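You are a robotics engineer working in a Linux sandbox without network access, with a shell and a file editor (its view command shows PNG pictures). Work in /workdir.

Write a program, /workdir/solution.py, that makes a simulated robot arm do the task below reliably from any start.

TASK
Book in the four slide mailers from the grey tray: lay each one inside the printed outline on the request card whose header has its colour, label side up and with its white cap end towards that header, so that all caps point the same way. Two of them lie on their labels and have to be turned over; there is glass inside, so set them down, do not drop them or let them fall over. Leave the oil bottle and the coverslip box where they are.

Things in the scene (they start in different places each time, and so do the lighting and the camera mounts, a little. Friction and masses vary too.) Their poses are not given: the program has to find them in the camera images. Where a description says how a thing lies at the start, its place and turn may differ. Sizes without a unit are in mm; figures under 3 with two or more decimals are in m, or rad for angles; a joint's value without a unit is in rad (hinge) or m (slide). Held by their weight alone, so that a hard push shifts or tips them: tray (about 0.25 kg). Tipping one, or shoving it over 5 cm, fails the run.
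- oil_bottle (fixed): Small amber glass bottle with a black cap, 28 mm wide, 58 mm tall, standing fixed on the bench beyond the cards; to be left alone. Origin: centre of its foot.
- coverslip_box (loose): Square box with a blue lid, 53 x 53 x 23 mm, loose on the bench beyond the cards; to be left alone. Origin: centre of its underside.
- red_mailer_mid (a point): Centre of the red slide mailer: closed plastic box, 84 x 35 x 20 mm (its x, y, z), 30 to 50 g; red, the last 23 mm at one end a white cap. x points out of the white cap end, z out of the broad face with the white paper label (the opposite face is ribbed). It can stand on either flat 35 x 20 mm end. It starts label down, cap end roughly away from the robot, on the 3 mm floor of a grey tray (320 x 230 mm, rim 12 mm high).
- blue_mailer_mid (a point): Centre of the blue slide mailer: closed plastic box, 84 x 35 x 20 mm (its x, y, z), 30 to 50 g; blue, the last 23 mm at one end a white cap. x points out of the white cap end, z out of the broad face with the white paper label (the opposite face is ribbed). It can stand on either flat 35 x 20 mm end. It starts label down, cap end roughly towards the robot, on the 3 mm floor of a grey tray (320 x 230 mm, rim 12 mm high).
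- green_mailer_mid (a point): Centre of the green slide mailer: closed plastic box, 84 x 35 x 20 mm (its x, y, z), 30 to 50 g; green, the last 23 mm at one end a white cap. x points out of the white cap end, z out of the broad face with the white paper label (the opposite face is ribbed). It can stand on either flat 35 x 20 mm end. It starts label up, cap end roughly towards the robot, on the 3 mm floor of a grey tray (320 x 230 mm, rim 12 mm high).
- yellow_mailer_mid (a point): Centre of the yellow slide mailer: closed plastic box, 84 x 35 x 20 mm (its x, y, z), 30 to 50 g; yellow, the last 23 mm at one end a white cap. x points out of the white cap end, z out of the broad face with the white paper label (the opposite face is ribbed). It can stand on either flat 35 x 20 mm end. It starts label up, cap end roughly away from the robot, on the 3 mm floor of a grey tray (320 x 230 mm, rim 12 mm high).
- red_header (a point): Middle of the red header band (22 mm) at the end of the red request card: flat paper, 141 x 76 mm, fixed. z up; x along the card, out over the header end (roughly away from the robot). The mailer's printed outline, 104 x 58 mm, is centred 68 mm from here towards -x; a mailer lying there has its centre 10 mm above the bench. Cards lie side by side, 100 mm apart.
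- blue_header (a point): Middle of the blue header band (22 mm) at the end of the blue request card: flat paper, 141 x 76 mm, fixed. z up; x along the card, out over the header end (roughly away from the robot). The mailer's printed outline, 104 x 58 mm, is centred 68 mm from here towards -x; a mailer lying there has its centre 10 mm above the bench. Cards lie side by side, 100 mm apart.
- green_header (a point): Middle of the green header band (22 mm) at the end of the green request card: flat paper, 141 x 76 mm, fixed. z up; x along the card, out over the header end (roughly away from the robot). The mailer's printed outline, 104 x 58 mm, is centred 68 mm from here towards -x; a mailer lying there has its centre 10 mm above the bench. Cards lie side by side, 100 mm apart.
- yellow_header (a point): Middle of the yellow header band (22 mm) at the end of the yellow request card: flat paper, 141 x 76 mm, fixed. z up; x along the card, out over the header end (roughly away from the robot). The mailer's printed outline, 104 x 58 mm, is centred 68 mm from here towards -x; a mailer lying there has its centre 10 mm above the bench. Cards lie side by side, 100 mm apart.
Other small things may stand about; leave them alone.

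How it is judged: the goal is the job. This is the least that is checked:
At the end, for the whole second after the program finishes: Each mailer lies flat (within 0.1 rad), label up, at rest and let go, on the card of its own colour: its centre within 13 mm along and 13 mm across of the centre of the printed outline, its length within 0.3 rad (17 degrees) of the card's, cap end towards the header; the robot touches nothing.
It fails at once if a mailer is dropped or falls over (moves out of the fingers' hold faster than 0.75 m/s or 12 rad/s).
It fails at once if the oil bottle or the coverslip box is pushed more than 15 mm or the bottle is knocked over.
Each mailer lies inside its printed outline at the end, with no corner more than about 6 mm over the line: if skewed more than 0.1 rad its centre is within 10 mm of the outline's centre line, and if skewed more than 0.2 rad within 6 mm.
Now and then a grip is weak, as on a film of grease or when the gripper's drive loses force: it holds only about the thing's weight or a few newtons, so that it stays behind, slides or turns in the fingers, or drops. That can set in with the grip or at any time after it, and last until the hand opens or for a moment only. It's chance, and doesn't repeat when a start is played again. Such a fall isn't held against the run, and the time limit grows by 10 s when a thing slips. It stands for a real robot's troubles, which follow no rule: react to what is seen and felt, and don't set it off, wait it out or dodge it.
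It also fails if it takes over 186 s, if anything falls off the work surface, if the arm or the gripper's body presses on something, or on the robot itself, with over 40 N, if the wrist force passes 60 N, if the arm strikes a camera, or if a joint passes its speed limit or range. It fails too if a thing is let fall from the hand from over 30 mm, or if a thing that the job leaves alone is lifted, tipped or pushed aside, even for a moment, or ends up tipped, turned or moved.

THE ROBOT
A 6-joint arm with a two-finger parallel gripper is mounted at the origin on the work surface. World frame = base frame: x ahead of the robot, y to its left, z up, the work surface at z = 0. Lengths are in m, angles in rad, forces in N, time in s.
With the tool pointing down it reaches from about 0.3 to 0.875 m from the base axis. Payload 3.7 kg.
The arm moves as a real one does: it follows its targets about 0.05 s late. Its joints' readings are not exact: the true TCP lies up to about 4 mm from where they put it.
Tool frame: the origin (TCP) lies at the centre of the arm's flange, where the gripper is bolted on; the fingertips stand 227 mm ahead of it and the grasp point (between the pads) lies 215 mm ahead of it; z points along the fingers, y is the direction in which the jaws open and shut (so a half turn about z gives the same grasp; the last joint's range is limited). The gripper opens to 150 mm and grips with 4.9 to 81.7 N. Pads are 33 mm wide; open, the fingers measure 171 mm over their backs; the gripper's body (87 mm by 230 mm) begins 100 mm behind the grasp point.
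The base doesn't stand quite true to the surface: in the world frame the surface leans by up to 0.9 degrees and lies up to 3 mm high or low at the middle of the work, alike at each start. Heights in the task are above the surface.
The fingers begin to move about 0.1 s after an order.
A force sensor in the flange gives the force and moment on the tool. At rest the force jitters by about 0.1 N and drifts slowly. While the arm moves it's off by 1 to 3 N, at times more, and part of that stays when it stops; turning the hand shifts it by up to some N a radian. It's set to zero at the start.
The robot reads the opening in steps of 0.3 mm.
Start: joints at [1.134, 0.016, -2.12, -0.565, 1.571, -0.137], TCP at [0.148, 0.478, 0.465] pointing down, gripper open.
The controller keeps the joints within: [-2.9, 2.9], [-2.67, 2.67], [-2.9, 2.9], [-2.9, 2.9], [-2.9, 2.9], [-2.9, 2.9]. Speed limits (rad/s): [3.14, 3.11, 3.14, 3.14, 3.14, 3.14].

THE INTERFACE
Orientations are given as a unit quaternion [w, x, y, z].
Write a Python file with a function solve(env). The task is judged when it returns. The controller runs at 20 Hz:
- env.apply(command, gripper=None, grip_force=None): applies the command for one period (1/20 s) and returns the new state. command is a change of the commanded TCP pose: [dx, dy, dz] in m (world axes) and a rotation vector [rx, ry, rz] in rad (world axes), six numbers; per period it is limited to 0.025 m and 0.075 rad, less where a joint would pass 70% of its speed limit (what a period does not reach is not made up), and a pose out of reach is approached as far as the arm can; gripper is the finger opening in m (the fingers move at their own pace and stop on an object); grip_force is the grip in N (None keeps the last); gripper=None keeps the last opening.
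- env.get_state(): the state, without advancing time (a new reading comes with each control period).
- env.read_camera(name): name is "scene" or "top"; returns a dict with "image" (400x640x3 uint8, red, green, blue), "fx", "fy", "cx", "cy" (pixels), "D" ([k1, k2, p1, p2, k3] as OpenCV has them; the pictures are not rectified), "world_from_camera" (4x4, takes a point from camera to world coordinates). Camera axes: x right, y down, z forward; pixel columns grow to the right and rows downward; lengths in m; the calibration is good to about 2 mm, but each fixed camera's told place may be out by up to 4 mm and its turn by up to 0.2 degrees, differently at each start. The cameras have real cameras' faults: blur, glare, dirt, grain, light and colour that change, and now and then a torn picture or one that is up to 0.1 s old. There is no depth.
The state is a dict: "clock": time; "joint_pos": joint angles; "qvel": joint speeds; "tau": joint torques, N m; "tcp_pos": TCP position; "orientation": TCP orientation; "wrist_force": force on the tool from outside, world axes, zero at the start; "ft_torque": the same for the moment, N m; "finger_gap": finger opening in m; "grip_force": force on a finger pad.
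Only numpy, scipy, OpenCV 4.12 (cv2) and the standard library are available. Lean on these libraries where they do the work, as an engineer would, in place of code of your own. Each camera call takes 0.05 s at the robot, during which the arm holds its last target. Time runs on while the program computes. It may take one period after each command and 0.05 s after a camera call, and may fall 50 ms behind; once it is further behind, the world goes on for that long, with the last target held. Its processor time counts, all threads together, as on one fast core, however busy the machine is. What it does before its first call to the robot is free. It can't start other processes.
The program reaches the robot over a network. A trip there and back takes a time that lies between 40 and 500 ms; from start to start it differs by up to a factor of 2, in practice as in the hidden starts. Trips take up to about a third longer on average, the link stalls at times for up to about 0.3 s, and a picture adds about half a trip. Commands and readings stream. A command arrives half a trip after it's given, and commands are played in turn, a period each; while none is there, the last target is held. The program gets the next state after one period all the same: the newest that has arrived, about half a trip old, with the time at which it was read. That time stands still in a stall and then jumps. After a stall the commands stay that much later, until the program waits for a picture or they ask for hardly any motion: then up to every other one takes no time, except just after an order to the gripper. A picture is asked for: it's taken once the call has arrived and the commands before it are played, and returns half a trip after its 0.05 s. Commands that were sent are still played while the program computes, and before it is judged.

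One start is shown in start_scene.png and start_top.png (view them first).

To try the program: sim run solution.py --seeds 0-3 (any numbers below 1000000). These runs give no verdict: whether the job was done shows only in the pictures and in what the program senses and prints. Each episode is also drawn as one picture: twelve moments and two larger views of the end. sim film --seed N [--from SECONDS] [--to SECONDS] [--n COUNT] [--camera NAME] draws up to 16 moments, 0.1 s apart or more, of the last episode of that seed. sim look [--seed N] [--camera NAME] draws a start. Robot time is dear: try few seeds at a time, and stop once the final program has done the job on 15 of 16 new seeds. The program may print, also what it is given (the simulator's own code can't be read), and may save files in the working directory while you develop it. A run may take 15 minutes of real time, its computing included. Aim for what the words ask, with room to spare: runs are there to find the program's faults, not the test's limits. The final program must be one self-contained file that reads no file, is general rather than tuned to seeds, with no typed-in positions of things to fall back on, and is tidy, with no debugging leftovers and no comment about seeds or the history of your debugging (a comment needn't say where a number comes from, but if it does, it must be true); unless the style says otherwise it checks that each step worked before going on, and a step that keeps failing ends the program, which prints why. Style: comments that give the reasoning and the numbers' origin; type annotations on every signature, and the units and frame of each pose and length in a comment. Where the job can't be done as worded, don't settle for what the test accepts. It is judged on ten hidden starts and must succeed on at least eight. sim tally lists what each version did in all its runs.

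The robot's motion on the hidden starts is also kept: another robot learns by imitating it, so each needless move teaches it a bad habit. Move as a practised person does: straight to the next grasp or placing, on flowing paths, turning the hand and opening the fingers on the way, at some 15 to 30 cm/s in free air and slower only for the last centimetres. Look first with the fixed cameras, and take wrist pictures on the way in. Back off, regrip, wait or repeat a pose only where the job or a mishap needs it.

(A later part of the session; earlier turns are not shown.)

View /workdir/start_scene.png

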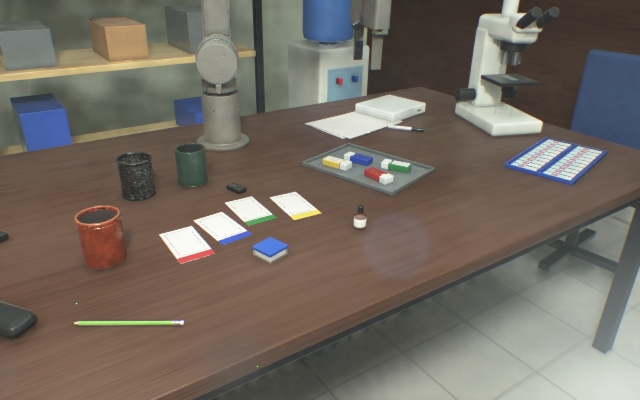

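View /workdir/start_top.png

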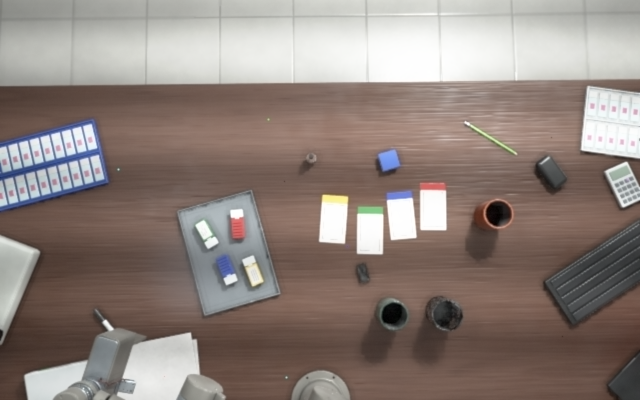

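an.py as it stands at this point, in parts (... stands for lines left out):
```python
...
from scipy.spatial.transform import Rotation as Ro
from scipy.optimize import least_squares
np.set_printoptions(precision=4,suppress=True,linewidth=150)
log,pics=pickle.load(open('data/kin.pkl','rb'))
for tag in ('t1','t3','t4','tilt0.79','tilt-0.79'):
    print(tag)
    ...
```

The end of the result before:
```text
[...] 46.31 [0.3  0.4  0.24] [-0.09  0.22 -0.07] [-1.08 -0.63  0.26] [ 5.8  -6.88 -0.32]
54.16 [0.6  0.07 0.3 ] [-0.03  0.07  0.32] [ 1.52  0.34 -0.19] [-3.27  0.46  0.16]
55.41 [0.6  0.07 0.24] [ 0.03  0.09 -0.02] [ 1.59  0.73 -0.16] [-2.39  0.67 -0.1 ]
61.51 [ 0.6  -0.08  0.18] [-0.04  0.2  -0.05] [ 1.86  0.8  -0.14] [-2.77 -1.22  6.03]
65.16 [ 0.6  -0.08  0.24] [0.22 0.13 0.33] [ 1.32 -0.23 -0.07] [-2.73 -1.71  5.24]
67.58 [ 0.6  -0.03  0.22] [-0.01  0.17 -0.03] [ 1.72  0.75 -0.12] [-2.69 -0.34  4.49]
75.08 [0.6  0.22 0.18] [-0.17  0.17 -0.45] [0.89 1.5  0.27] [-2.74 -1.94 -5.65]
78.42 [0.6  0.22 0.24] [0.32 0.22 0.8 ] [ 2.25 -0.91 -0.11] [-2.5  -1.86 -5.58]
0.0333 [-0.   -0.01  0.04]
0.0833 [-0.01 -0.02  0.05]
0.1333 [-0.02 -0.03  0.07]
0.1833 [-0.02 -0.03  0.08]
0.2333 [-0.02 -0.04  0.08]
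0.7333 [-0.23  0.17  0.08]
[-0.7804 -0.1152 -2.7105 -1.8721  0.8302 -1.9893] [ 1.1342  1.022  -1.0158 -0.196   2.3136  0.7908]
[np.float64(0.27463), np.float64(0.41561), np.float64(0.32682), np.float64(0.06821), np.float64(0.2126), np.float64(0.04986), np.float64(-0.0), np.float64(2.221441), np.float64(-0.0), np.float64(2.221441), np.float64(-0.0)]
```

```bash
cd /workdir; python3 - <<'E'
s=open('part1.py').read()
def rep(a,b):
    global s
    assert a in s,a
    s=s.replace(a,b)
s=s[:s.index('def survey')]
rep('''MIN_LIKENESS = 0.3


''','')
rep('''INDEPENDENT_SHARE = 0.1
''','''INDEPENDENT_SHARE = 0.1
MIN_LIKENESS = 0.6  # a clear view of the right thing gives 0.7 to 0.98, a washed-out one under 0.4
''')
rep("from dataclasses import dataclass, field, replace","from dataclasses import dataclass, replace")
s+='''@dataclass
class Layout:
    """What stays put, as poses in the bench frame."""
    cards: dict[str, Array]
    tray: Array

    def floor(self, points: Array) -> Array:
        """Height (m) of the tray's floor or the bench under points (..., 3)."""
        local = transform(np.linalg.inv(self.tray), points)[..., :2]
        return TRAY_FLOOR * np.all(np.abs(local) < TRAY_HALF, axis=-1)

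    def outline(self, name: str) -> Array:
        """Pose of a mailer that lies centred in its card's outline."""
        return self.cards[name] @ make_pose(np.eye(3), [OUTLINE_X, 0.0, MAILER_HALF[2]])

    def margin(self, name: str, pose: Array) -> float:
        """How far (m) inside its outline's line the mailer lies; -inf unless it is flat, label up, cap forward."""
        local = np.linalg.inv(self.outline(name)) @ pose
        if local[0, 0] < np.cos(0.2) or local[2, 2] < np.cos(0.08) or local[2, 3] > 0.005:
            return -np.inf
        return float(np.min(OUTLINE_HALF - np.abs(transform(local, MAILER_CORNERS)[:, :2])))


def survey(views: list[View]) -> tuple[list[View], Layout, dict[str, Array]]:
    """Find everything as it starts: the views with corrected cameras, the layout and the mailers' poses."""
    slack = 3  # cells: the cameras' told poses can put a thing up to about 18 mm apart
    shapes = {f"{name} card": card_shape(name) for name in COLOURS}
    rough = {name: search(shape, yawed(np.eye(3), 0.15, 0.15), 0.0, views, WORK_AREA, BENCH_BROWN, slack)[1]
             for name, shape in shapes.items()}
    tray = search(TRAY_SHAPE, yawed(np.eye(3), 0.9, 0.15), 0.0, views, WORK_AREA, BENCH_BROWN, slack)[1][0]
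    trays = search(TRAY_SHAPE, yawed(tray[:3, :3], 0.09, 0.03), 0.0, views, around(tray[:3, 3], 0.03),
                   BENCH_BROWN, slack)[1]
    for name, (label_up, cap_away) in START_LIE.items():
        rotations = yawed(LABEL_UP if label_up else LABEL_DOWN, 1.2, 0.2, 0.0 if cap_away else np.pi)
        shapes[f"{name} mailer"] = MAILER_SHAPES[name]
        rough[f"{name} mailer"] = search(MAILER_SHAPES[name], rotations, TRAY_FLOOR + MAILER_HALF[2], views,
                                         around(tray[:3, 3], TRAY_HALF[0] - MAILER_HALF[1]), TRAY_GREY, slack)[1]

    fits: dict[str, list[Fit]] = {name: [] for name in shapes}
    for (name, shape), (i, view) in itertools.product(shapes.items(), enumerate(views)):
        neighbours = [transform(rough[other][i], shapes[other].quads) for other in shapes if other != name]
        if "card" in name:  # the tray can stand on a card's edge
            neighbours.append(transform(trays[i], TRAY_SHAPE.quads))
        fits[name].append(fit(shape, rough[name][i], [view.without(neighbours, 1)]))
    for name, pair in fits.items():
        if max(f.likeness for f in pair) < MIN_LIKENESS:
            raise Failure(f"cannot find the {name} in the pictures")

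    cameras, poses = reconcile(views, fits)
    for (name, pose), (other, other_pose) in itertools.combinations(poses.items(), 2):
        if np.linalg.norm(pose[:3, 3] - other_pose[:3, 3]) < 2 * MAILER_HALF[1]:
            raise Failure(f"cannot tell the {name} from the {other}")
    views = [replace(view, camera=camera) for view, camera in zip(views, cameras)]
    solids = [transform(pose, shapes[name].quads) for name, pose in poses.items()]
    tray_fit = fit(TRAY_SHAPE, trays[0], [view.without(solids, 1) for view in views], blurs=(2 * BLUR, BLUR))
    if tray_fit.likeness < MIN_LIKENESS:
        raise Failure("cannot find the tray in the pictures")
    layout = Layout({name: poses[f"{name} card"] for name in COLOURS}, tray_fit.pose)
    return views, layout, {name: poses[f"{name} mailer"] for name in COLOURS}


def with_backdrop(view: View, mailers: Sequence[Array]) -> View:
    """The view with a backdrop: itself, the mailers (poses) and their near shadows painted out."""
    hole = 1 - view.without([transform(pose, MAILER_CORNERS) for pose in mailers], 4).free
    scale = 160  # leaves room in 8 bits for white at four times the bench's brightness
    filled = cv2.inpaint(np.clip(view.image * scale, 0, 255).astype(np.uint8), hole, 3, cv2.INPAINT_TELEA)
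    return replace(view, backdrop=filled.astype(np.float32) / scale)


def only_changes(view: View) -> View:
    """The view with all that is as in the backdrop, or masked, painted in the tray's grey."""
    change = cv2.GaussianBlur(np.log((view.image + 0.05) / (view.backdrop + 0.05)), (0, 0), 0.8)
    # Changes of light and broad shadows are what is left after a median much wider than a mailer.
    coarse = cv2.resize(np.clip(128 + 100 * change, 0, 255).astype(np.uint8), None, fx=0.25, fy=0.25)
    change -= (cv2.resize(cv2.medianBlur(coarse, 15), change.shape[1::-1]).astype(np.float32) - 128) / 100
    alpha = (np.clip(np.abs(change).max(axis=2) / 0.1 - 0.7, 0, 1) * view.free)[..., None]
    return replace(view, image=(alpha * view.image + (1 - alpha) * TRAY_GREY).astype(np.float32))
'''
rep('''MAILER_SHAPES = {name: mailer_shape(name) for name in COLOURS}
''','''MAILER_SHAPES = {name: mailer_shape(name) for name in COLOURS}
TRAY_SHAPE = tray_shape()
''')
open('part1.py','w').write(s)
E
cat > part2.py <<'E'


# ---------------------------------------------------------------- the robot's shape and reach
# A "hand" is the five numbers (x, y, z, yaw, lean): the grasp point (m) and two angles (rad). The jaw
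# axis is level, a quarter turn clockwise from the yaw; the fingers tip by `lean` from straight down
# towards the yaw's direction. A held mailer therefore only ever yaws, or rolls about the jaw axis.
PERIOD = 0.05
GRASP_AHEAD = 0.215  # m from the flange to the grasp point
TIP_AHEAD, PAD_HALF, FINGER_THICKNESS = 0.012, 0.0165, 0.0105  # m, from the task
# The gripper's body and the bracket on its side, corners in the hand frame (m): the task's
# 87 x 230 mm, divided between the two as the pictures show.
BODY = (-0.029, -0.115, -0.215), (0.029, 0.115, -0.100)
BRACKET = (-0.058, -0.022, -0.135), (-0.029, 0.022, -0.100)
# Link lengths (m), fitted to logged joint angles and flange poses.
SHOULDER_HEIGHT, UPPER_ARM, FOREARM = 0.27463, 0.41561, 0.32682
SIDE_OFFSET, WRIST_LINK, FLANGE_LINK = 0.06821, 0.2126, 0.04986
LINK_RADIUS = 0.05  # m, generous for the wrist's housings in the pictures
JOINT_RANGE = np.array([2.9, 2.67, 2.9, 2.9, 2.9, 2.9]) - 0.15  # rad, the limits less a margin
CUBE = box_corners((-1, -1, -1), (1, 1, 1))


def hand_pose(hand: Array) -> Array:
    """The pose of the hand frame."""
    (sy, sl), (cy, cl) = np.sin(hand[3:]), np.cos(hand[3:])
    return make_pose(np.array([[cy * cl, sy, cy * sl], [sy * cl, -cy, sy * sl], [sl, 0.0, -cl]]), hand[:3])


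def hand_of(pose: Array) -> Array:
    """The hand nearest to a pose of the hand frame."""
    return np.array([*pose[:3, 3], np.arctan2(pose[0, 1], -pose[1, 1]), np.arctan2(pose[2, 0], -pose[2, 2])])


def wrapped(angle: float) -> float:
    """The same direction as an angle (rad) within half a turn of zero."""
    return (angle + np.pi) % (2 * np.pi) - np.pi


def posture(hand: Array) -> tuple[Array, Array] | None:
    """Joint angles (rad) and the arm's skeleton (m) for a hand; None if it is out of reach.

    The skeleton runs shoulder, elbow, both ends of the fourth joint's housing, fifth joint, flange.
    """
    pose = WORLD_FROM_BENCH @ hand_pose(hand)
    flange = pose[:3, 3] - GRASP_AHEAD * pose[:3, 2]
    wrist = flange - FLANGE_LINK * pose[:3, 2]
    radius = np.hypot(wrist[0], wrist[1])
    if radius < 2 * SIDE_OFFSET:
        return None
    q1 = np.arctan2(wrist[1], wrist[0]) - np.arcsin(SIDE_OFFSET / radius)
    swing = turn(UP, q1)
    tool = swing.T @ pose[:3, :3]
    pitch = np.arctan2(-tool[2, 2], tool[0, 2])  # of the wrist link, from the vertical: q2 - q3 + q4
    out = np.sqrt(radius ** 2 - SIDE_OFFSET ** 2) - WRIST_LINK * np.sin(pitch)
    up = wrist[2] - WRIST_LINK * np.cos(pitch) - SHOULDER_HEIGHT
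    bend = (out ** 2 + up ** 2 - UPPER_ARM ** 2 - FOREARM ** 2) / (2 * UPPER_ARM * FOREARM)
    # A nearly straight elbow needs high joint speeds; closer in than 0.15 m the wrist nears the base.
    if not -1 < bend < 0.97 or out < 0.15:
        return None
    q3 = -np.arccos(bend)
    q2 = np.arctan2(out, up) + np.arctan2(FOREARM * np.sin(q3), UPPER_ARM + FOREARM * np.cos(q3))
    joints = np.array([q1, q2, q3, pitch - q2 + q3, np.pi / 2 + np.arcsin(tool[1, 2]),
                       np.arctan2(-tool[1, 0], -tool[1, 1])])
    if np.any(np.abs(joints) > JOINT_RANGE):
        return None
    links = np.array([[0, 0, 0], [UPPER_ARM * np.sin(q2), 0, UPPER_ARM * np.cos(q2)],
                      [out, 0, up], [out, SIDE_OFFSET, up]]) + SHOULDER_HEIGHT * UP
    return joints, transform(BENCH_FROM_WORLD, np.vstack([links @ swing.T, wrist, flange]))


def finger_boxes(gap: float) -> Array:
    """The two fingers' (low, high) corners in the hand frame (m), for an opening of `gap` (m)."""
    return np.array([[(-PAD_HALF, y, BODY[1][2]), (PAD_HALF, y + FINGER_THICKNESS, TIP_AHEAD)]
                     for y in (gap / 2, -gap / 2 - FINGER_THICKNESS)])


def robot_solids(hand: Array, gap: float) -> list[Array]:
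    """Corner points (m) of convex solids that together cover the robot."""
    solids = [transform(hand_pose(hand), box_corners(*box)) for box in (*finger_boxes(gap), BODY, BRACKET)]
    arm = posture(hand)
    if arm is not None:
        solids += [(arm[1][i:i + 2, None] + LINK_RADIUS * CUBE).reshape(-1, 3) for i in range(len(arm[1]) - 1)]
    return solids


def pad_depth(lean: float) -> float:
    """How far (m) a fingertip's lowest corner is below the grasp point at this lean (rad)."""
    return TIP_AHEAD * np.cos(lean) + PAD_HALF * abs(np.sin(lean))


def box_points(low: Sequence[float] | Array, high: Sequence[float] | Array, step: float) -> Array:
    """Points (m) at most `step` (m) apart over the faces of an axis-parallel box."""
    axes = [np.linspace(a, b, int(np.ceil((b - a) / step)) + 1) for a, b in zip(low, high)]
    points = np.stack(np.meshgrid(*axes), axis=-1).reshape(-1, 3)
    return points[np.any(np.isclose(points, low) | np.isclose(points, high), axis=1)]


MAILER_POINTS = box_points(-MAILER_HALF, MAILER_HALF, 0.007)
BODY_POINTS = np.vstack([box_points(*BODY, 0.03), box_corners(*BRACKET)])


# ---------------------------------------------------------------- what is in the way
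class Obstacles:
    """The rim, the mailers, and room for the things to be left alone.

    Those things are not located. Only the tray and the cards are taken to be clear of them: next to
    these, anything up to the bottle's height may stand, and farther off anything up to a mug's.
    """
    STEP = 0.005                   # m per cell of the height map
    ORIGIN = np.array([-0.2, -1.0])  # m, its corner; it is 1.4 x 2 m
    BOTTLE_HEIGHT, MUG_HEIGHT = 0.060, 0.110  # m; the mugs in the pictures are about 0.10 m tall
    BOTTLE_FROM, MUG_FROM = 0.020, 0.060      # m from the tray and the cards

    def __init__(self, layout: Layout) -> None:
        self.layout = layout
        edge = TRAY_HALF - RIM_WIDTH / 2
        rim = box_points((*-edge, 0.0), (*edge, TRAY_RIM), 0.004)
        rim = rim[np.isclose(rim[:, 2], TRAY_RIM) & np.any(np.isclose(np.abs(rim[:, :2]), edge), axis=1)]
        self.rim = transform(layout.tray, rim)
        tray = transform(layout.tray, TRAY_SHAPE.quads)
        cards = np.array([transform(pose, card_shape(name).quads) for name, pose in layout.cards.items()])
        unknown = np.ones((400, 280), np.uint8)
        for corners in (tray, cards):
            cv2.fillConvexPoly(unknown, cv2.convexHull(self.cells(corners.reshape(-1, 3))), 0)
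        away = cv2.distanceTransform(unknown, cv2.DIST_L2, 5) * self.STEP
        self.fixed = np.select([away > self.MUG_FROM, away > self.BOTTLE_FROM],
                               [self.MUG_HEIGHT, self.BOTTLE_HEIGHT], TRAY_RIM)

    def cells(self, points: Array) -> Array:
        """(column, row) in the height map of points (n, 3) given in m."""
        return np.clip(np.round((points[:, :2] - self.ORIGIN) / self.STEP), 0, (279, 399)).astype(np.int32)

    def heights(self, mailers: Sequence[Array]) -> Array:
        """The height map (m) with mailers at these poses in it."""
        heights = self.fixed.copy()
        for pose in sorted(mailers, key=lambda p: p[2, 3]):
            corners = transform(pose, MAILER_CORNERS)
            cv2.fillConvexPoly(heights, cv2.convexHull(self.cells(corners)), float(corners[:, 2].max()))
        return np.maximum(self.fixed, cv2.dilate(heights, np.ones((3, 3))))

    def points(self, mailers: Sequence[Array]) -> Array:
        """Points (m) on the rim and on mailers at these poses."""
        return np.vstack([self.rim] + [transform(pose, MAILER_POINTS) for pose in mailers])

    def headroom(self, heights: Array, points: Array) -> float:
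        """The least height (m) of the points above the height map."""
        x, y = self.cells(points).T
        return float(np.min(points[:, 2] - heights[y, x]))

    def arm_headroom(self, heights: Array, hand: Array) -> float:
        """The least height (m) of the gripper's body and the wrist above the map; -inf if out of reach."""
        arm = posture(hand)
        if arm is None:
            return -np.inf
        wrist = (arm[1][2:, None] + LINK_RADIUS * CUBE[::2] * (0.7, 0.7, 1)).reshape(-1, 3)
        return self.headroom(heights, np.vstack([transform(hand_pose(hand), BODY_POINTS), wrist]))

    def resting(self, pose: Array, others: Sequence[Array]) -> Array:
        """The pose of a level mailer after it has settled on the floor, the rim and other mailers."""
        half = np.abs(np.round(level_axes(pose[:3, :3]).T @ pose[:3, :3])) @ MAILER_HALF
        frame = make_pose(level_axes(pose[:3, :3]), [*pose[:2, 3], 0.0])
        feet = transform(frame, CUBE[::2] * (*half[:2], 0))
        feet[:, 2] = self.layout.floor(feet)
        props = transform(np.linalg.inv(frame), np.vstack([feet, self.points(others)]))
        props = props[np.all(np.abs(props[:, :2]) <= half[:2] + 1e-6, axis=1)]
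        # The underside is the plane that is lowest at the centre and still above every prop.
        a, b, height = linprog([0, 0, 1], -np.column_stack([props[:, :2], np.ones(len(props))]), -props[:, 2],
                               bounds=[(-0.7, 0.7), (-0.7, 0.7), (0, None)]).x
        tilt = turn(frame[:3, :3] @ [np.arctan(b), -np.arctan(a), 0.0])
        return make_pose(tilt @ pose[:3, :3], [*pose[:2, 3], height + half[2] / tilt[2, 2]])


def levelled(rotation: Array) -> Array:
    """A mailer's rotation tipped the shortest way until a face is level."""
    axis = int(np.argmax(np.abs(rotation[2])))
    normal = rotation[:, axis] * np.sign(rotation[2, axis])
    pivot = np.cross(normal, UP)
    return turn(pivot, np.arccos(min(normal[2], 1.0)) / max(np.linalg.norm(pivot), 1e-9)) @ rotation


def level_axes(rotation: Array) -> Array:
    """Axes with z up and x along the first of a level mailer's axes that is level."""
    x = rotation[:, int(abs(rotation[2, 0]) > 0.5)]
    return np.column_stack([x, np.cross(UP, x), UP])


def distance(points: Array, pose: Array, boxes: Array) -> float:
    """The least distance (m, negative inside) from points to boxes given as (low, high) in the pose's frame."""
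    local = (points - pose[:3, 3]) @ pose[:3, :3]
    local = local[np.einsum("ij,ij->i", local, local) < 0.01]  # only those within 0.1 m can matter
    beyond = np.maximum(boxes[:, :1] - local, local - boxes[:, 1:])
    gaps = np.linalg.norm(np.maximum(beyond, 0), axis=2) + np.minimum(beyond.max(axis=2), 0)
    return float(gaps.min(initial=0.05))


# ---------------------------------------------------------------- choosing the next transfer
SPEED, TURN_RATE = 0.27, 1.3  # m/s and rad/s in free air; the controller allows 0.5 m/s and 1.5 rad/s
TIP_CLEARANCE = 0.005         # m between fingertips and floor: more than the 4 mm the arm can be out
LEAST_PLAY = 0.004            # m between an open finger and its mailer


@dataclass
class Transfer:
    """One pick and place."""
    name: str
    pick: Array        # hand at the grasp
    target: Array      # the mailer's pose when set down
    place: Array       # hand then
    width: float       # m between the jaws
    pick_play: float   # m between each open finger and the mailer, before the grasp
    place_play: float  # the same after letting go
    tight: bool        # the fingers come down close to something
    cost: float        # s: the time it takes, plus penalties


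def unwound(start: Array, goal: Array) -> Array:
    """The goal hand with its yaw on the side that the last joint can turn to from the start."""
    (before, _), (after, _) = posture(start), posture(goal)
    expected = start[3] + (after[0] - before[0]) - (after[5] - before[5])
    return np.array([*goal[:3], expected + wrapped(goal[3] - expected), goal[4]])


def travel_time(start: Array, goal: Array) -> float:
    """Roughly how long (s) the move between two reachable hands takes. Turning counts a little even when hidden."""
    change = unwound(start, goal) - start
    times = np.linalg.norm(change[:3]) / SPEED, np.linalg.norm(change[3:]) / TURN_RATE
    return max(times) + 0.25 * min(times)


def grasps(pose: Array, axis: int, lean: float) -> Iterator[tuple[Array, float]]:
    """Hands that take a mailer across one of its axes, each with the lean (rad) at which it is set down.

    With a lean, the face the fingers point at becomes the bottom after a quarter turn.
    """
    level = levelled(pose[:3, :3])
    for side, way in itertools.product((1, -1), (1, -1) if lean else (1,)):
        jaw = side * level[:, axis]
        yaw = np.arctan2(jaw[0], -jaw[1])
        ahead = way * np.array([np.cos(yaw), np.sin(yaw), 0.0])
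        rise = max(pad_depth(lean) + TIP_CLEARANCE - half_height(level), 0.0)
        back = max(pad_depth(np.pi / 2 - lean) + TIP_CLEARANCE - np.abs(ahead @ level) @ MAILER_HALF, 0.0) if lean else 0
        # The hand follows a mailer that lies tipped about the jaw axis; the jaws square up any other tilt.
        tip = float(rotation_vector(pose[:3, :3] @ level.T) @ jaw)
        point = pose[:3, 3] + turn(jaw, tip) @ (rise * UP - back * ahead)
        yield np.array([*point, yaw, way * lean + tip]), way * (lean - np.pi / 2) if lean else 0.0


def held_pose(hand: Array, pose: Array) -> Array:
    """A mailer's pose in the hand frame once the jaws have centred and squared it."""
    local = np.linalg.inv(hand_pose(hand)) @ pose
    axis = int(np.argmax(np.abs(local[1, :3])))
    across = local[:3, axis] * np.sign(local[1, axis])
    square = Rotation.align_vectors([[0, 1, 0]], [across])[0].as_matrix()
    return make_pose(square @ local[:3, :3], local[:3, 3] * (1, 0, 1))


class Planner:
    """Picks the quickest transfer of one mailer that leaves the fingers and the arm room."""
    FURTHER_STEP = 4.0  # s: less than any transfer takes, with its grasp and release

    def __init__(self, obstacles: Obstacles, name: str, mailers: dict[str, Array], doubt: Array) -> None:
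        """`doubt` is the covariance (m^2) of the offset between the cameras and the arm, in x and y."""
        others = [pose for other, pose in mailers.items() if other != name]
        self.obstacles, self.layout, self.name, self.doubt = obstacles, obstacles.layout, name, doubt
        self.points, self.heights = obstacles.points(others), obstacles.heights(others)

    def room(self, hand: Array, width: float, most_play: float, error: float) -> tuple[float, float]:
        """The best play (m) for open fingers at this hand and a penalty (s), given a position error (m)."""
        headroom = self.obstacles.arm_headroom(self.heights, hand)
        if headroom == -np.inf:
            return LEAST_PLAY, np.inf
        outside = distance(self.points, hand_pose(hand), finger_boxes(width + 2 * LEAST_PLAY))
        play = float(np.clip((LEAST_PLAY + outside) / 2, LEAST_PLAY, most_play))
        return play, penalty(outside - (play - LEAST_PLAY) - 2 * error) + min(penalty(headroom - 0.004), 12.0)

    def spot_penalty(self, pose: Array) -> float:
        """Penalty (s) for setting the mailer down at this pose, by how near it comes to other things."""
        column = np.array([[-MAILER_HALF, MAILER_HALF]])
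        return penalty(distance(self.points, pose, column))

    def card_target(self) -> Array:
        """The centre of the outline, or up to 6 mm to its side where the tray stands on the card."""
        outline = self.layout.outline(self.name)
        shifted = [outline @ make_pose(np.eye(3), [0, side, 0]) for side in (0.0, 0.003, -0.003, 0.006, -0.006)]
        column = np.array([[-MAILER_HALF, MAILER_HALF]])
        return max(shifted, key=lambda pose: min(distance(self.obstacles.rim, pose, column), 0.010))

    def spots(self, pose: Array, held: Array, pick: Array, lean: float) -> Iterator[Array]:
        """Poses for setting the mailer down on the way: where it is, or along the tray's middle.

        Besides the yaw of the pick, the jaw axis may point at the robot: then the hand can lean
        either way without lowering the wrist.
        """
        middle = [transform(self.layout.tray, np.array([x, 0.0, 0.0])) for x in (0.0, 0.07, -0.07)]
        for point in [pose[:3, 3]] + middle:
            bearing = np.arctan2(point[1], point[0])
            for yaw in (pick[3], bearing + np.pi / 2, bearing - np.pi / 2):
                rotation = hand_pose(np.array([0, 0, 0, yaw, lean]))[:3, :3] @ held[:3, :3]
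                spot = make_pose(rotation, [*point[:2], self.layout.floor(point) + half_height(rotation)])
                # A spot over the rim has no level floor.
                if np.ptp(self.layout.floor(transform(spot, 1.1 * MAILER_CORNERS))) == 0:
                    yield spot

    def best(self, start: Array, pose: Array, limit: float, last: bool = False) -> Transfer | None:
        """The best transfer from this hand and mailer pose that costs under `limit` (s).

        With `last`, only transfers to the card count.
        """
        level, card, best = levelled(pose[:3, :3]), self.card_target(), None
        # (jaw axis, lean at the pick in degrees, further transfers needed). A level carry to a
        # spot only gets a mailer out of a tight place.
        if level[2, 2] > 0.5:
            options = [(1, 0, 0), (0, 0, 0), (1, 0, 1), (0, 0, 1)]
        elif level[2, 2] < -0.5:
            options = [(0, 45, 1), (1, 0, 2), (0, 0, 2)]
        else:
            axis = int(abs(level[2, 0]) > 0.5)
            options = [(axis, 45, 0), (axis, 60, 0), (axis, 0, 1)]
        for axis, degrees, further in options:
            if last and further:
                continue
            width, jaw = 2 * MAILER_HALF[axis], level[:2, axis]
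            error = float(np.sqrt(jaw @ self.doubt @ jaw))
            askew = 20 * abs(pose[2, axis]) * MAILER_HALF[axis] / MAILER_HALF[0]  # s; the pads may miss the low end
            for pick, lean in grasps(pose, axis, np.radians(degrees)):
                held = held_pose(pick, pose)
                label_up = (hand_pose(np.array([0, 0, 0, 0, lean])) @ held)[2, 2] > 0.5
                if not (further or label_up) or posture(pick) is None:
                    continue
                pick_play, tightness = self.room(pick, width, 0.006 + 2 * error, error)
                to_pick = travel_time(start, pick) + tightness + askew + further * self.FURTHER_STEP
                if to_pick >= limit:
                    continue
                for target in self.spots(pose, held, pick, lean) if further else [card]:
                    place = hand_of(target @ np.linalg.inv(held))
                    if posture(place) is None:
                        continue
                    cost = to_pick + travel_time(pick, place) + self.drift_penalty(pick, place)
                    if cost >= limit:
                        continue
                    place_play, place_penalty = self.room(place, width, 0.006, 0.001)
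                    cost += place_penalty + self.spot_penalty(target)
                    if further == 1 and cost < limit:
                        then = self.best(place, target, limit - cost, last=True)
                        cost = cost + then.cost if then else np.inf
                    elif further == 2:
                        cost += 15.0  # s, what turning it over then takes
                    if cost < limit:
                        limit = cost
                        best = Transfer(self.name, pick, target, place, width, pick_play, place_play,
                                        tightness + askew > 2.0, cost)
        return best

    def drift_penalty(self, pick: Array, place: Array) -> float:
        """Penalty (s) for the placing error that an unknown offset along the pads leaves; a half turn doubles it."""
        before = np.array([np.cos(pick[3]), np.sin(pick[3]), 0.0])
        after = hand_pose(place)[:3, :3] @ hand_pose(pick)[:3, :3].T @ before
        return 500 * float(np.linalg.norm((after - before)[:2]) * np.sqrt(before[:2] @ self.doubt @ before[:2]))


def penalty(room: float) -> float:
    """The detour (s) worth making to avoid having only this much room (m): 10 s at none, 1 s at 7 mm."""
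    return 10 * float(np.exp(-max(room, 0.0) / 0.003)) - 5000 * min(room, 0.0)


# ---------------------------------------------------------------- moving
RAMP = 0.4  # s to get up to speed


def ease(times: Array, duration: float) -> Array:
    """Progress from 0 to 1 at these times (s): a constant speed between raised-cosine ramps."""
    ramp = min(RAMP, duration / 2)

    def run_up(t: Array) -> Array:
        t = np.maximum(t, 0.0)
        return np.where(t < ramp, (t - ramp / np.pi * np.sin(np.pi * t / ramp)) / 2, t - ramp / 2)

    return (run_up(times) - run_up(times - (duration - ramp))) / (duration - ramp)


def duration_for(cruise_time: float) -> float:
    """Time (s) for a move that would take `cruise_time` (s) at full speed; short moves do not reach it."""
    return max(cruise_time + RAMP if cruise_time > RAMP else 2 * np.sqrt(cruise_time * RAMP), 1e-3)


def arc(start: Array, goal: Array, rise: float, fall: float, slowness: float) -> tuple[Array, slice]:
    """Hands, one per period, up by `rise` (m), across and down by `fall` (m); and the part that goes across.

    The three moves overlap, so the path has no corners, but the hand only goes sideways while it is
    at least 22 mm up, which takes the fingertips over a neighbouring mailer.
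    """
    up = np.array([0, 0, 1.0, 0, 0])
    across = goal + fall * up - start - rise * up
    flange = np.linalg.norm(across[:3]) + GRASP_AHEAD * abs(across[4])
    t_across = slowness * duration_for(max(np.linalg.norm(across[:3]) / SPEED, flange / (1.3 * SPEED),
                                           np.linalg.norm(across[3:]) / TURN_RATE))
    t_rise, t_fall = duration_for(rise / 0.2), duration_for(fall / 0.15)  # m/s: a little slower than across

    def time_to_clear(height: float, duration: float) -> float:
        times = np.linspace(0, duration, 40)
        return float(np.interp(min(max(0.022, 0.35 * height), height), height * ease(times, duration), times)) if height else 0.0

    begin = time_to_clear(rise, t_rise)
    end = begin + t_across + time_to_clear(fall, t_fall)
    end = max(end, t_fall)
    times = PERIOD * np.arange(1, int(np.ceil(max(end, t_rise) / PERIOD)) + 1)
    path = (start + np.outer(ease(times, t_rise), rise * up) + np.outer(ease(times - begin, t_across), across)
            - np.outer(ease(times - (end - t_fall), t_fall), fall * up))
    return path, slice(int(begin / PERIOD) + 2, int((begin + t_across) / PERIOD) - 2)


def route(obstacles: Obstacles, heights: Array, start: Array, goal: Array, gap: float,
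          held: Array | None = None, rises: Sequence[float] = (0.04, 0.055, 0.07, 0.085, 0.1, 0.125)) -> Array:
    """The lowest arc from one hand to another that clears the height map, as hands one per period.

    `gap` is the fingers' opening (m), `held` a mailer's pose in the hand frame, and `rises` are
    the heights (m) tried above the lower end.
    """
    goal = unwound(start, goal)
    low_points = np.vstack([box_corners(*box) for box in finger_boxes(gap)]
                           + ([] if held is None else [transform(held, box_points(-MAILER_HALF, MAILER_HALF, 0.03))]))
    at_ends = min(obstacles.arm_headroom(heights, hand) for hand in (start, goal))
    for height in rises:
        level = min(start[2], goal[2]) + height
        rise, fall = max(level - start[2], 0.0), max(level - goal[2], 0.0)
        path, across = arc(start, goal, rise, fall, 1.0)
        if all(obstacles.headroom(heights, transform(hand_pose(hand), low_points)) > 0.006
               and obstacles.arm_headroom(heights, hand) > min(0.008, at_ends) for hand in path[across][::2]):
            break
    arms = [posture(hand) for hand in path]
    if any(arm is None for arm in arms):
        raise Failure("the way to the next place leaves the arm's reach")
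    # The controller cuts a period's motion short at 70% of 3.11 rad/s; stay a tenth under that.
    fastest = np.abs(np.diff([arm[0] for arm in arms], axis=0)).max(initial=0.0) / PERIOD
    return path if fastest < 1.95 else arc(start, goal, rise, fall, fastest / 1.8)[0]


class Robot:
    """The arm and the gripper, commanded as hands in the bench frame as the cameras see it."""

    def __init__(self, env: Any) -> None:
        self.env = env
        self.state = env.get_state()
        self.offset = np.zeros(3)  # m, to add to a place seen by the cameras to get the arm there
        self.doubt = 0.003 ** 2 * np.eye(2)  # m^2, the offset's covariance: cameras' and arm's errors together
        self.flange = self.read_flange()  # the commanded pose, base frame
        self.hand = hand_of(self.from_flange(self.flange))

    def read_flange(self) -> Array:
        """The flange's pose in the base frame, as last read."""
        return make_pose(Rotation.from_quat(self.state["orientation"], scalar_first=True).as_matrix(),
                         self.state["tcp_pos"])

    def from_flange(self, flange: Array) -> Array:
        """The hand frame's pose for a flange pose given in the base frame."""
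        pose = BENCH_FROM_WORLD @ flange @ make_pose(np.eye(3), GRASP_AHEAD * UP)
        return make_pose(pose[:3, :3], pose[:3, 3] - self.offset)

    @property
    def position(self) -> Array:
        """Where the grasp point is (m), as last read."""
        return self.from_flange(self.read_flange())[:3, 3]

    @property
    def gap(self) -> float:
        """The fingers' opening (m), as last read."""
        return float(self.state["finger_gap"])

    @property
    def push(self) -> float:
        """The upward force on the tool (N), with the sensor's drift in it."""
        return float(self.state["wrist_force"][2])

    def step(self, hand: Array, gap: float | None = None, force: float | None = None) -> None:
        """Command this hand, and perhaps an opening (m) and a grip (N), for one period."""
        pose = hand_pose(hand)
        flange = WORLD_FROM_BENCH @ make_pose(pose[:3, :3], pose[:3, 3] + self.offset - GRASP_AHEAD * pose[:3, 2])
        self.state = self.env.apply(pose_difference(flange, self.flange), gripper=gap, grip_force=force)
        self.flange, self.hand = flange, hand.copy()

    def hold_until(self, done: Callable[[], bool], seconds: float) -> bool:
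        """Stay put until the condition holds, for at most this long (s); whether it came to hold."""
        for _ in range(round(seconds / PERIOD)):
            if done():
                return True
            self.step(self.hand)
        return done()

    def creep_down(self, lowest: float, speed: float, touched: Callable[[], bool]) -> bool:
        """Lower the hand at `speed` (m/s) towards a height (m) until it touches; whether it did.

        The command never leads the reading by more than 0.2 s of travel, so a stall of the link
        cannot drive the stiff arm (about 10 N/mm) far into a contact.
        """
        for _ in range(round(((self.hand[2] - lowest) / speed + 2.0) / PERIOD)):
            if touched():
                return True
            if self.position[2] < lowest + 0.0003:
                break
            height = max(self.hand[2] - speed * PERIOD, self.position[2] - max(0.2 * speed, 0.0015), lowest)
            self.step(np.array([*self.hand[:2], min(height, self.hand[2]), *self.hand[3:]]))
        return touched()

    def learn_offset(self, jaw: Array, miss: float, variance: float) -> None:
        """Kalman update: a held mailer was seen `miss` (m) from the grasp point along the jaw axis (x, y)."""
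        expected = jaw @ self.doubt @ jaw + variance
        if miss ** 2 < 3.5 ** 2 * expected:  # farther off, the sighting is more likely wrong than the offset
            gain = self.doubt @ jaw / expected
            self.offset[:2] -= gain * miss
            self.hand[:2] += gain * miss
            self.doubt -= np.outer(gain, jaw @ self.doubt)
E
cat > part3.py <<'E'


# ---------------------------------------------------------------- the job
CAMERAS = ("top", "scene")
GRIP = 12.0          # N: over twenty times a mailer's weight, yet it slides in the pads before a push gets large
TOUCH, BUMP = 2.0, 8.0  # N: contact while creeping, and at speed, when the sensor is off by 3 N or more
GAP_TOLERANCE = 0.004   # m by which the opening may differ from the held mailer's width
MAX_MISHAPS = 5      # per mailer
TIME_LIMIT = 178.0   # s, leaving the task's 186 s room for a last move


class Mishap(Exception):
    """A transfer went wrong; look again and carry on."""


class Job:
    """Books in the four mailers."""

    def __init__(self, env: Any) -> None:
        self.env = env
        self.robot = Robot(env)
        for attempt in range(3):
            try:
                views, self.layout, self.mailers = survey([make_view([env.read_camera(camera) for _ in range(3)])
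                                                           for camera in CAMERAS])
                break
            except Failure:
                if attempt == 2:
                    raise
        self.first_views = [with_backdrop(view, list(self.mailers.values())) for view in views]
        self.obstacles = Obstacles(self.layout)

    # ------------------------------------------------------------ looking
    def look(self, frames: int = 1) -> list[View]:
        """Fresh views from both cameras, the robot masked out."""
        views = [replace(first, image=make_view([self.env.read_camera(camera) for _ in range(frames)]).image)
                 for camera, first in zip(CAMERAS, self.first_views)]
        self.robot.state = self.env.get_state()
        return [view.without(robot_solids(self.robot.hand, self.robot.gap), 2) for view in views]

    def others(self, name: str) -> list[Array]:
        """The poses of the other mailers."""
        return [pose for other, pose in self.mailers.items() if other != name]

    def views_of(self, name: str, views: Sequence[View]) -> list[View]:
        """The views with the other mailers masked out."""
        return [view.without([transform(pose, MAILER_CORNERS) for pose in self.others(name)], 1) for view in views]

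    def still_there(self, name: str, views: Sequence[View]) -> bool | None:
        """Whether the mailer lies where it is thought to, refining its pose if so; None if it is hidden."""
        pose = self.mailers[name]
        seen = fit(MAILER_SHAPES[name], pose, self.views_of(name, views))
        if not seen.information.any():
            return None
        if seen.likeness < MIN_LIKENESS or np.linalg.norm(seen.pose[:3, 3] - pose[:3, 3]) > 0.008:
            return False
        self.mailers[name] = seen.pose
        return True

    def find(self, name: str, views: Sequence[View], near: Array) -> Fit:
        """Search for a mailer that may lie any way up: near a point (m) first, then everywhere."""
        shape, views = MAILER_SHAPES[name], self.views_of(name, views)
        changes = [only_changes(view) for view in views]
        for area in (around(near, 0.10), WORK_AREA):
            guesses = []
            for face in RESTING:
                pose = search(shape, yawed(face, np.pi, np.pi / 10)[1:], half_height(face), changes, area, TRAY_GREY, 1)[1][0]
                pose[2, 3] += self.layout.floor(pose[:3, 3])
                guesses += [pose, nudged(pose, np.r_[0, 0, 0, np.pi * UP])]
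            fits = [fit(shape, pose, views) for pose in guesses]
            # It may also lean on the rim or on another mailer; the tilt changes as the fit moves it.
            for rough in sorted(fits, key=lambda f: -f.likeness)[:4]:
                for _ in range(2):
                    level = make_pose(levelled(rough.pose[:3, :3]), rough.pose[:3, 3])
                    rough = fit(shape, self.obstacles.resting(level, self.others(name)), views)
                fits.append(rough)
            best = max(fits, key=lambda f: f.likeness)
            if best.likeness > MIN_LIKENESS:
                break
        return best

    def viewpoints(self, point: Array) -> list[Array]:
        """Hands, nearest first, from which the robot hides little round a point (m) from either camera."""
        start, spot = self.robot.hand, point + CUBE * (0.06, 0.06, 0.0)
        found = []
        for x, y in itertools.product((0.0, -0.1), (0.18, -0.18, 0.26, -0.26)):
            hand = np.array([point[0] + x, point[1] + y, 0.15, start[3], 0.0])
            if posture(hand) is None:
                hand[3] = np.arctan2(hand[1], hand[0])
            if posture(hand) is not None:
                solids = robot_solids(hand, self.robot.gap)
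                hidden = sum(1 - np.mean(view.without(solids, 2).free[view.region(spot, 0) > 0])
                             for view in self.first_views)
                found.append((travel_time(start, hand) + 10 * hidden, hand))
        return [hand for _, hand in sorted(found, key=lambda item: item[0])]

    def take_stock(self, name: str, near: Array) -> None:
        """After a mishap near a point (m): move out of the cameras' way and find every mailer again."""
        robot, missing = self.robot, [name]
        for hand in self.viewpoints(near)[:3]:
            for step in route(self.obstacles, self.obstacles.heights(self.others(name)), robot.hand, hand,
                              robot.gap, rises=(0.12,)):
                robot.step(step)
            robot.hold_until(lambda: np.linalg.norm(robot.position - robot.hand[:3]) < 0.003, 1.0)
            views = self.look(frames=3)
            last_seen = {other: near if other == name else self.mailers[other][:3, 3] for other in COLOURS
                         if other == name or other in self.mailers}
            self.mailers.pop(name, None)
            missing = [name] + [other for other in self.mailers if self.still_there(other, views) is False]
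            moved = {other: self.mailers.pop(other) for other in missing[1:]}
            # A mailer that was knocked may be under the dropped one, so it is looked for first.
            for lost in reversed(missing):
                seen = self.find(lost, views, last_seen[lost])
                if seen.likeness > MIN_LIKENESS:
                    self.mailers[lost] = seen.pose
                elif lost in moved:
                    self.mailers[lost] = moved[lost]
            if name in self.mailers:
                return
        raise Failure(f"cannot find the {name} mailer again")

    # ------------------------------------------------------------ handling
    def follow(self, path: Array, gap: float | None = None, width: float | None = None) -> bool:
        """Run through a path of hands; False if it stopped early because something was in the way below.

        `gap` (m) is an opening to take on the way, `width` (m) that of a held mailer.
        """
        robot = self.robot
        # The force reading shifts as the hand turns, so it is only watched once the hand comes straight down.
        descending = np.abs(path - path[-1])[:, [0, 1, 3, 4]].max(axis=1) < 0.01
        readings: list[float] = []
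        for i, hand in enumerate(path):
            robot.step(hand, gap if i == len(path) // 3 else None)
            if width is not None:
                self.check_held(width)
            if descending[i] and i > len(path) // 2:
                readings.append(robot.push)
                if robot.push - readings[0] > BUMP:
                    robot.step(np.array([*hand[:2], robot.position[2], *hand[3:]]))
                    return False
        return True

    def check_held(self, width: float) -> None:
        """Raise a mishap unless the opening shows a mailer of this width (m) between the fingers."""
        if abs(self.robot.gap - width) > GAP_TOLERANCE:
            raise Mishap("it slipped from the fingers")

    def pick(self, move: Transfer, regrip: bool) -> Array:
        """Go to the mailer and grip it: its pose in the hand frame. In a regrip the hand only swings round it."""
        robot, gap = self.robot, move.width + 2 * move.pick_play
        above = move.pick + [0, 0, 0.020 if move.tight and not regrip else 0.0, 0, 0]
        if regrip:
            path, _ = arc(robot.hand, unwound(robot.hand, above), 0.0, 0.0, 1.0)
        else:
            path = route(self.obstacles, self.obstacles.heights(list(self.mailers.values())), robot.hand, above,
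                         max(gap, robot.gap) if robot.hand[2] < 0.1 else gap)
        if not self.follow(path, gap=None if regrip else gap):
            raise Mishap("a finger met something on the way down")
        if above[2] > move.pick[2]:
            free = robot.push
            if robot.creep_down(move.pick[2], 0.02, lambda: robot.push - free > 2 * TOUCH):
                raise Mishap("a finger met something on the way down")

        # Closing by only 12 mm more than needed keeps the fingers off a mailer that slips.
        robot.step(robot.hand, move.width - 0.012, GRIP)
        gaps: list[float] = []

        def stopped() -> bool:
            gaps.append(robot.gap)
            return len(gaps) > 1 and gaps[-2] - gaps[-1] < 0.0007 and gaps[-1] < move.width + GAP_TOLERANCE

        robot.hold_until(stopped, 1.5)
        if abs(robot.gap - move.width) > GAP_TOLERANCE:
            raise Mishap("the fingers did not close on it")
        jaw = hand_pose(robot.hand)[:2, 1]
        if jaw @ robot.doubt @ jaw > 0.002 ** 2:
            self.calibrate(move.name, hand_pose(robot.hand) @ held_pose(robot.hand, self.mailers[move.name]), self.look())
        return held_pose(robot.hand, self.mailers[move.name])

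    def calibrate(self, name: str, pose: Array, views: Sequence[View]) -> Fit:
        """Fit a held mailer that rests near this pose. The jaws centre it, so it shows where the hand really is."""
        seen = fit(MAILER_SHAPES[name], pose, self.views_of(name, views))
        if seen.likeness > MIN_LIKENESS:
            jaw = hand_pose(self.robot.hand)[:2, 1]
            variance = jaw @ np.linalg.inv(seen.information)[:2, :2] @ jaw + 0.001 ** 2
            self.robot.learn_offset(jaw, jaw @ (seen.pose[:2, 3] - self.robot.hand[:2]), variance)
        return seen

    def set_down(self, move: Transfer, held: Array) -> None:
        """Carry the mailer to its target, lower it until it touches, and see that it lies as it should."""
        robot = self.robot
        place = hand_of(move.target @ np.linalg.inv(held))
        path = route(self.obstacles, self.obstacles.heights(self.others(move.name)), robot.hand,
                     place + [0, 0, 0.0015, 0, 0], robot.gap, held)
        touched = not self.follow(path, width=move.width)
        free = robot.push
        touched = touched or robot.creep_down(place[2] - 0.6 * TIP_CLEARANCE, 0.01, lambda: robot.push - free > TOUCH)
        early = robot.position[2] - place[2]
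        self.check_held(move.width)
        views = self.look()
        seen = self.calibrate(move.name, hand_pose(robot.hand) @ held + make_pose(np.zeros((3, 3)), [0, 0, place[2] - robot.hand[2]]) * (np.arange(4) < 3)[:, None], views)
        self.mailers[move.name] = hand_pose(np.array([*robot.hand[:2], place[2], *robot.hand[3:]])) @ held
        self.note("set", move=move, touched=touched, early=early, seen=seen, views=views, held=held)

    def note(self, *a: Any, **k: Any) -> None:
        pass

    def let_go(self, gap: float) -> None:
        """Open the fingers to `gap` (m) and wait until they have."""
        self.robot.step(self.robot.hand, gap)
        if not self.robot.hold_until(lambda: self.robot.gap > gap - 0.005, 2.0):
            raise Failure("the fingers do not open")

    # ------------------------------------------------------------ deciding
    def next_transfer(self) -> Transfer | None:
        """The best next transfer over all mailers not yet in their outlines; None when all are."""
        best, pending = None, [name for name, pose in self.mailers.items() if self.layout.margin(name, pose) < 0]
        # Those nearest to label up come first: they are cheapest, and so cut the search for the rest short.
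        for name in sorted(pending, key=lambda name: -self.mailers[name][2, 2]):
            planner = Planner(self.obstacles, name, self.mailers, self.robot.doubt)
            best = planner.best(self.robot.hand, self.mailers[name], best.cost if best else np.inf) or best
        if pending and best is None:
            raise Failure(f"no grasp within reach for: {', '.join(pending)}")
        return best

    def run(self) -> None:
        """Transfer mailers until all four are seen in their outlines."""
        robot, mishaps, in_fingers = self.robot, dict.fromkeys(COLOURS, 0), None
        while robot.state["clock"] < TIME_LIMIT:
            move = self.next_transfer()
            self.note("plan", move=move)
            if move is None:
                wrong = self.inspect()
                if wrong is None:
                    return
                name, trouble, near = wrong, "it is not in its outline", self.mailers[wrong][:3, 3]
            else:
                try:
                    regrip = in_fingers == move.name and abs(wrapped(move.pick[3] - robot.hand[3])) < 0.1
                    self.set_down(move, self.pick(move, regrip))
                    self.let_go(move.width + 2 * move.place_play)
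                    in_fingers = move.name
                    continue
                except Mishap as mishap:
                    name, trouble, near = move.name, str(mishap), robot.position * (1, 1, 0)
                    self.let_go(move.width + 2 * move.pick_play)
            in_fingers = None
            mishaps[name] += 1
            print(f"{name} mailer: {trouble}")
            if mishaps[name] > MAX_MISHAPS:
                raise Failure(f"the {name} mailer keeps going wrong")
            self.take_stock(name, near)
        raise Failure("out of time")

    def inspect(self) -> str | None:
        """Lift the hand clear and look at the cards: the name of a mailer that is not in its outline, if any."""
        robot = self.robot
        if robot.hand[2] < 0.1:
            for hand in arc(robot.hand, robot.hand + [0, 0, 0.09, 0, 0], 0.09, 0.0, 1.0)[0]:
                robot.step(hand)
        views = self.look()
        self.note("final", views=views)
        for name in COLOURS:
            if self.still_there(name, views) is False or self.layout.margin(name, self.mailers[name]) < 0:
                return name
        return None


def solve(env: Any) -> None:
    """Do the job, or print why it was given up."""
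    try:
        Job(env).run()
        print("All four mailers are booked in.")
    except Failure as failure:
        print(f"Stopped: {failure}")
E
cat > dbg.py <<'E'


import pickle, time, os
np.set_printoptions(precision=1, suppress=True, linewidth=200)
_LOG=[];_REC=[]
_step=Robot.step
def _s(self,hand,gap=None,force=None):
    _step(self,hand,gap,force); _LOG.append((hand.copy(),gap,self.state,self.position))
Robot.step=_s
def _note(self,tag,**k):
    r=self.robot;t='%.1f'%r.state['clock']
    _REC.append((tag,k,dict(self.mailers),r.hand.copy(),r.gap,r.state['clock']))
    if tag=='plan' and k['move']:
        m=k['move'];print(t,'plan',m.name,'w%.0f'%(m.width*1e3),'pick',m.pick*[1e3,1e3,1e3,57.3,57.3],'place',m.place*[1e3,1e3,1e3,57.3,57.3],'play %.0f %.0f cost %.1f'%(m.pick_play*1e3,m.place_play*1e3,m.cost),'TIGHT' if m.tight else '')
    elif tag=='set':
        m=k['move'];print(t,'  set touched',k['touched'],'early %.1f'%(k['early']*1e3),'like %.2f'%k['seen'].likeness,'err',pose_difference(k['seen'].pose,m.target)*([1e3]*3+[57]*3),'off',r.offset*1e3,np.sqrt(np.diag(r.doubt))*1e3)
    elif tag not in('plan','final'): print(t,tag,{a:b for a,b in k.items() if a!='views'})
Job.note=_note
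def solve(env):
    job=None
    try:
        job=Job(env);job.run();print('DONE %.1f'%job.robot.state['clock'])
    except Failure as f: print('Stopped',f)
    finally:
        if job:
            for n,p in job.mailers.items(): print(n,pose_difference(p,job.layout.outline(n))[[0,1,5]]*[1e3,1e3,57],'margin %.1f'%(job.layout.margin(n,p)*1e3),end=' | ')
            pickle.dump((_LOG,[(a,{x:(y.__dict__ if hasattr(y,'__dict__') else [dict(v.__dict__,image=v.image.astype('float16'),backdrop=None) for v in y] if x=='views' else y) for x,y in k.items()},*r) for a,k,*r in _REC],job.layout.__dict__,[v.__dict__ for v in job.first_views]),open('/workdir/data/run_%d.pkl'%round(job.layout.tray[0,3]*1e3),'wb'))
            print('id',round(job.layout.tray[0,3]*1e3))
E
cat > build.sh <<'E'
cat part1.py part2.py part3.py > core.py; cat core.py dbg.py > dev.py
E
sh build.sh
cat > tplan.py <<'E'
import pickle,glob,time,os
from core import *
import core
cv2.setNumThreads(1)
np.set_printoptions(precision=0,suppress=True,linewidth=200)
if not os.path.exists('data/lay.pkl'):
    L={}
    for f in sorted(glob.glob('data/p_0*')):
        d=pickle.load(open(f,'rb'));v,l,m=survey([make_view(d[n]) for n in CAMERAS]);L[f]=(l,m)
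    pickle.dump(L,open('data/lay.pkl','wb'))
L=pickle.load(open('data/lay.pkl','rb'))
log,_=pickle.load(open('data/kin.pkl','rb'))
class E:
    def __init__(s,st): s.st=st
    def get_state(s): return s.st
for l in log[::300]:
    r=Robot(E(l[3]));a=posture(r.hand);print(a and (a[0]-l[3]['joint_pos'])*1e3)
for f,(l,m) in L.items():
    j=Job.__new__(Job);j.robot=Robot(E(log[0][3]));j.layout=l;j.mailers=dict(m);j.obstacles=Obstacles(l);r=j.robot;T=0;print(f);last=None
    for k in range(10):
        t=time.time();mv=j.next_transfer();t1=time.time()
        if not mv:break
        regrip=last==mv.name and abs(wrapped(mv.pick[3]-r.hand[3]))<.1;last=mv.name
        p=arc(r.hand,unwound(r.hand,mv.pick),0,0,1)[0] if regrip else route(j.obstacles,j.obstacles.heights(list(j.mailers.values())),r.hand,mv.pick,mv.width+.02)
        t2=time.time();q=route(j.obstacles,j.obstacles.heights(j.others(mv.name)),p[-1],mv.place,mv.width,held_pose(mv.pick,j.mailers[mv.name]));t3=time.time()
        jaw=hand_pose(mv.pick)[:2,1];r.learn_offset(jaw,0,1.5e-6);jaw=hand_pose(mv.place)[:2,1];r.learn_offset(jaw,0,1.5e-6)
        H=j.obstacles.heights(j.others(mv.name))
        print('  %-6s w%2.0f'%(mv.name,mv.width*1e3),mv.pick*[1e3,1e3,1e3,57.3,57.3],mv.place*[1e3,1e3,1e3,57.3,57.3],'R' if regrip else '','cost %.1f play %.0f'%(mv.cost,mv.pick_play*1e3),'TIGHT' if mv.tight else '','T %.1f %.1f'%(len(p)/20,len(q)/20),'z %.0f %.0f'%(p[:,2].max()*1e3,q[:,2].max()*1e3),'head %.0f %.0f'%tuple(1e3*j.obstacles.arm_headroom(H,h) for h in(mv.pick,mv.place)),'cpu %.2f %.2f %.2f'%(t1-t,t2-t1,t3-t2))
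        r.hand=q[-1];j.mailers[mv.name]=mv.target
E
export OMP_NUM_THREADS=1 OPENBLAS_NUM_THREADS=1; python3 tplan.py
```

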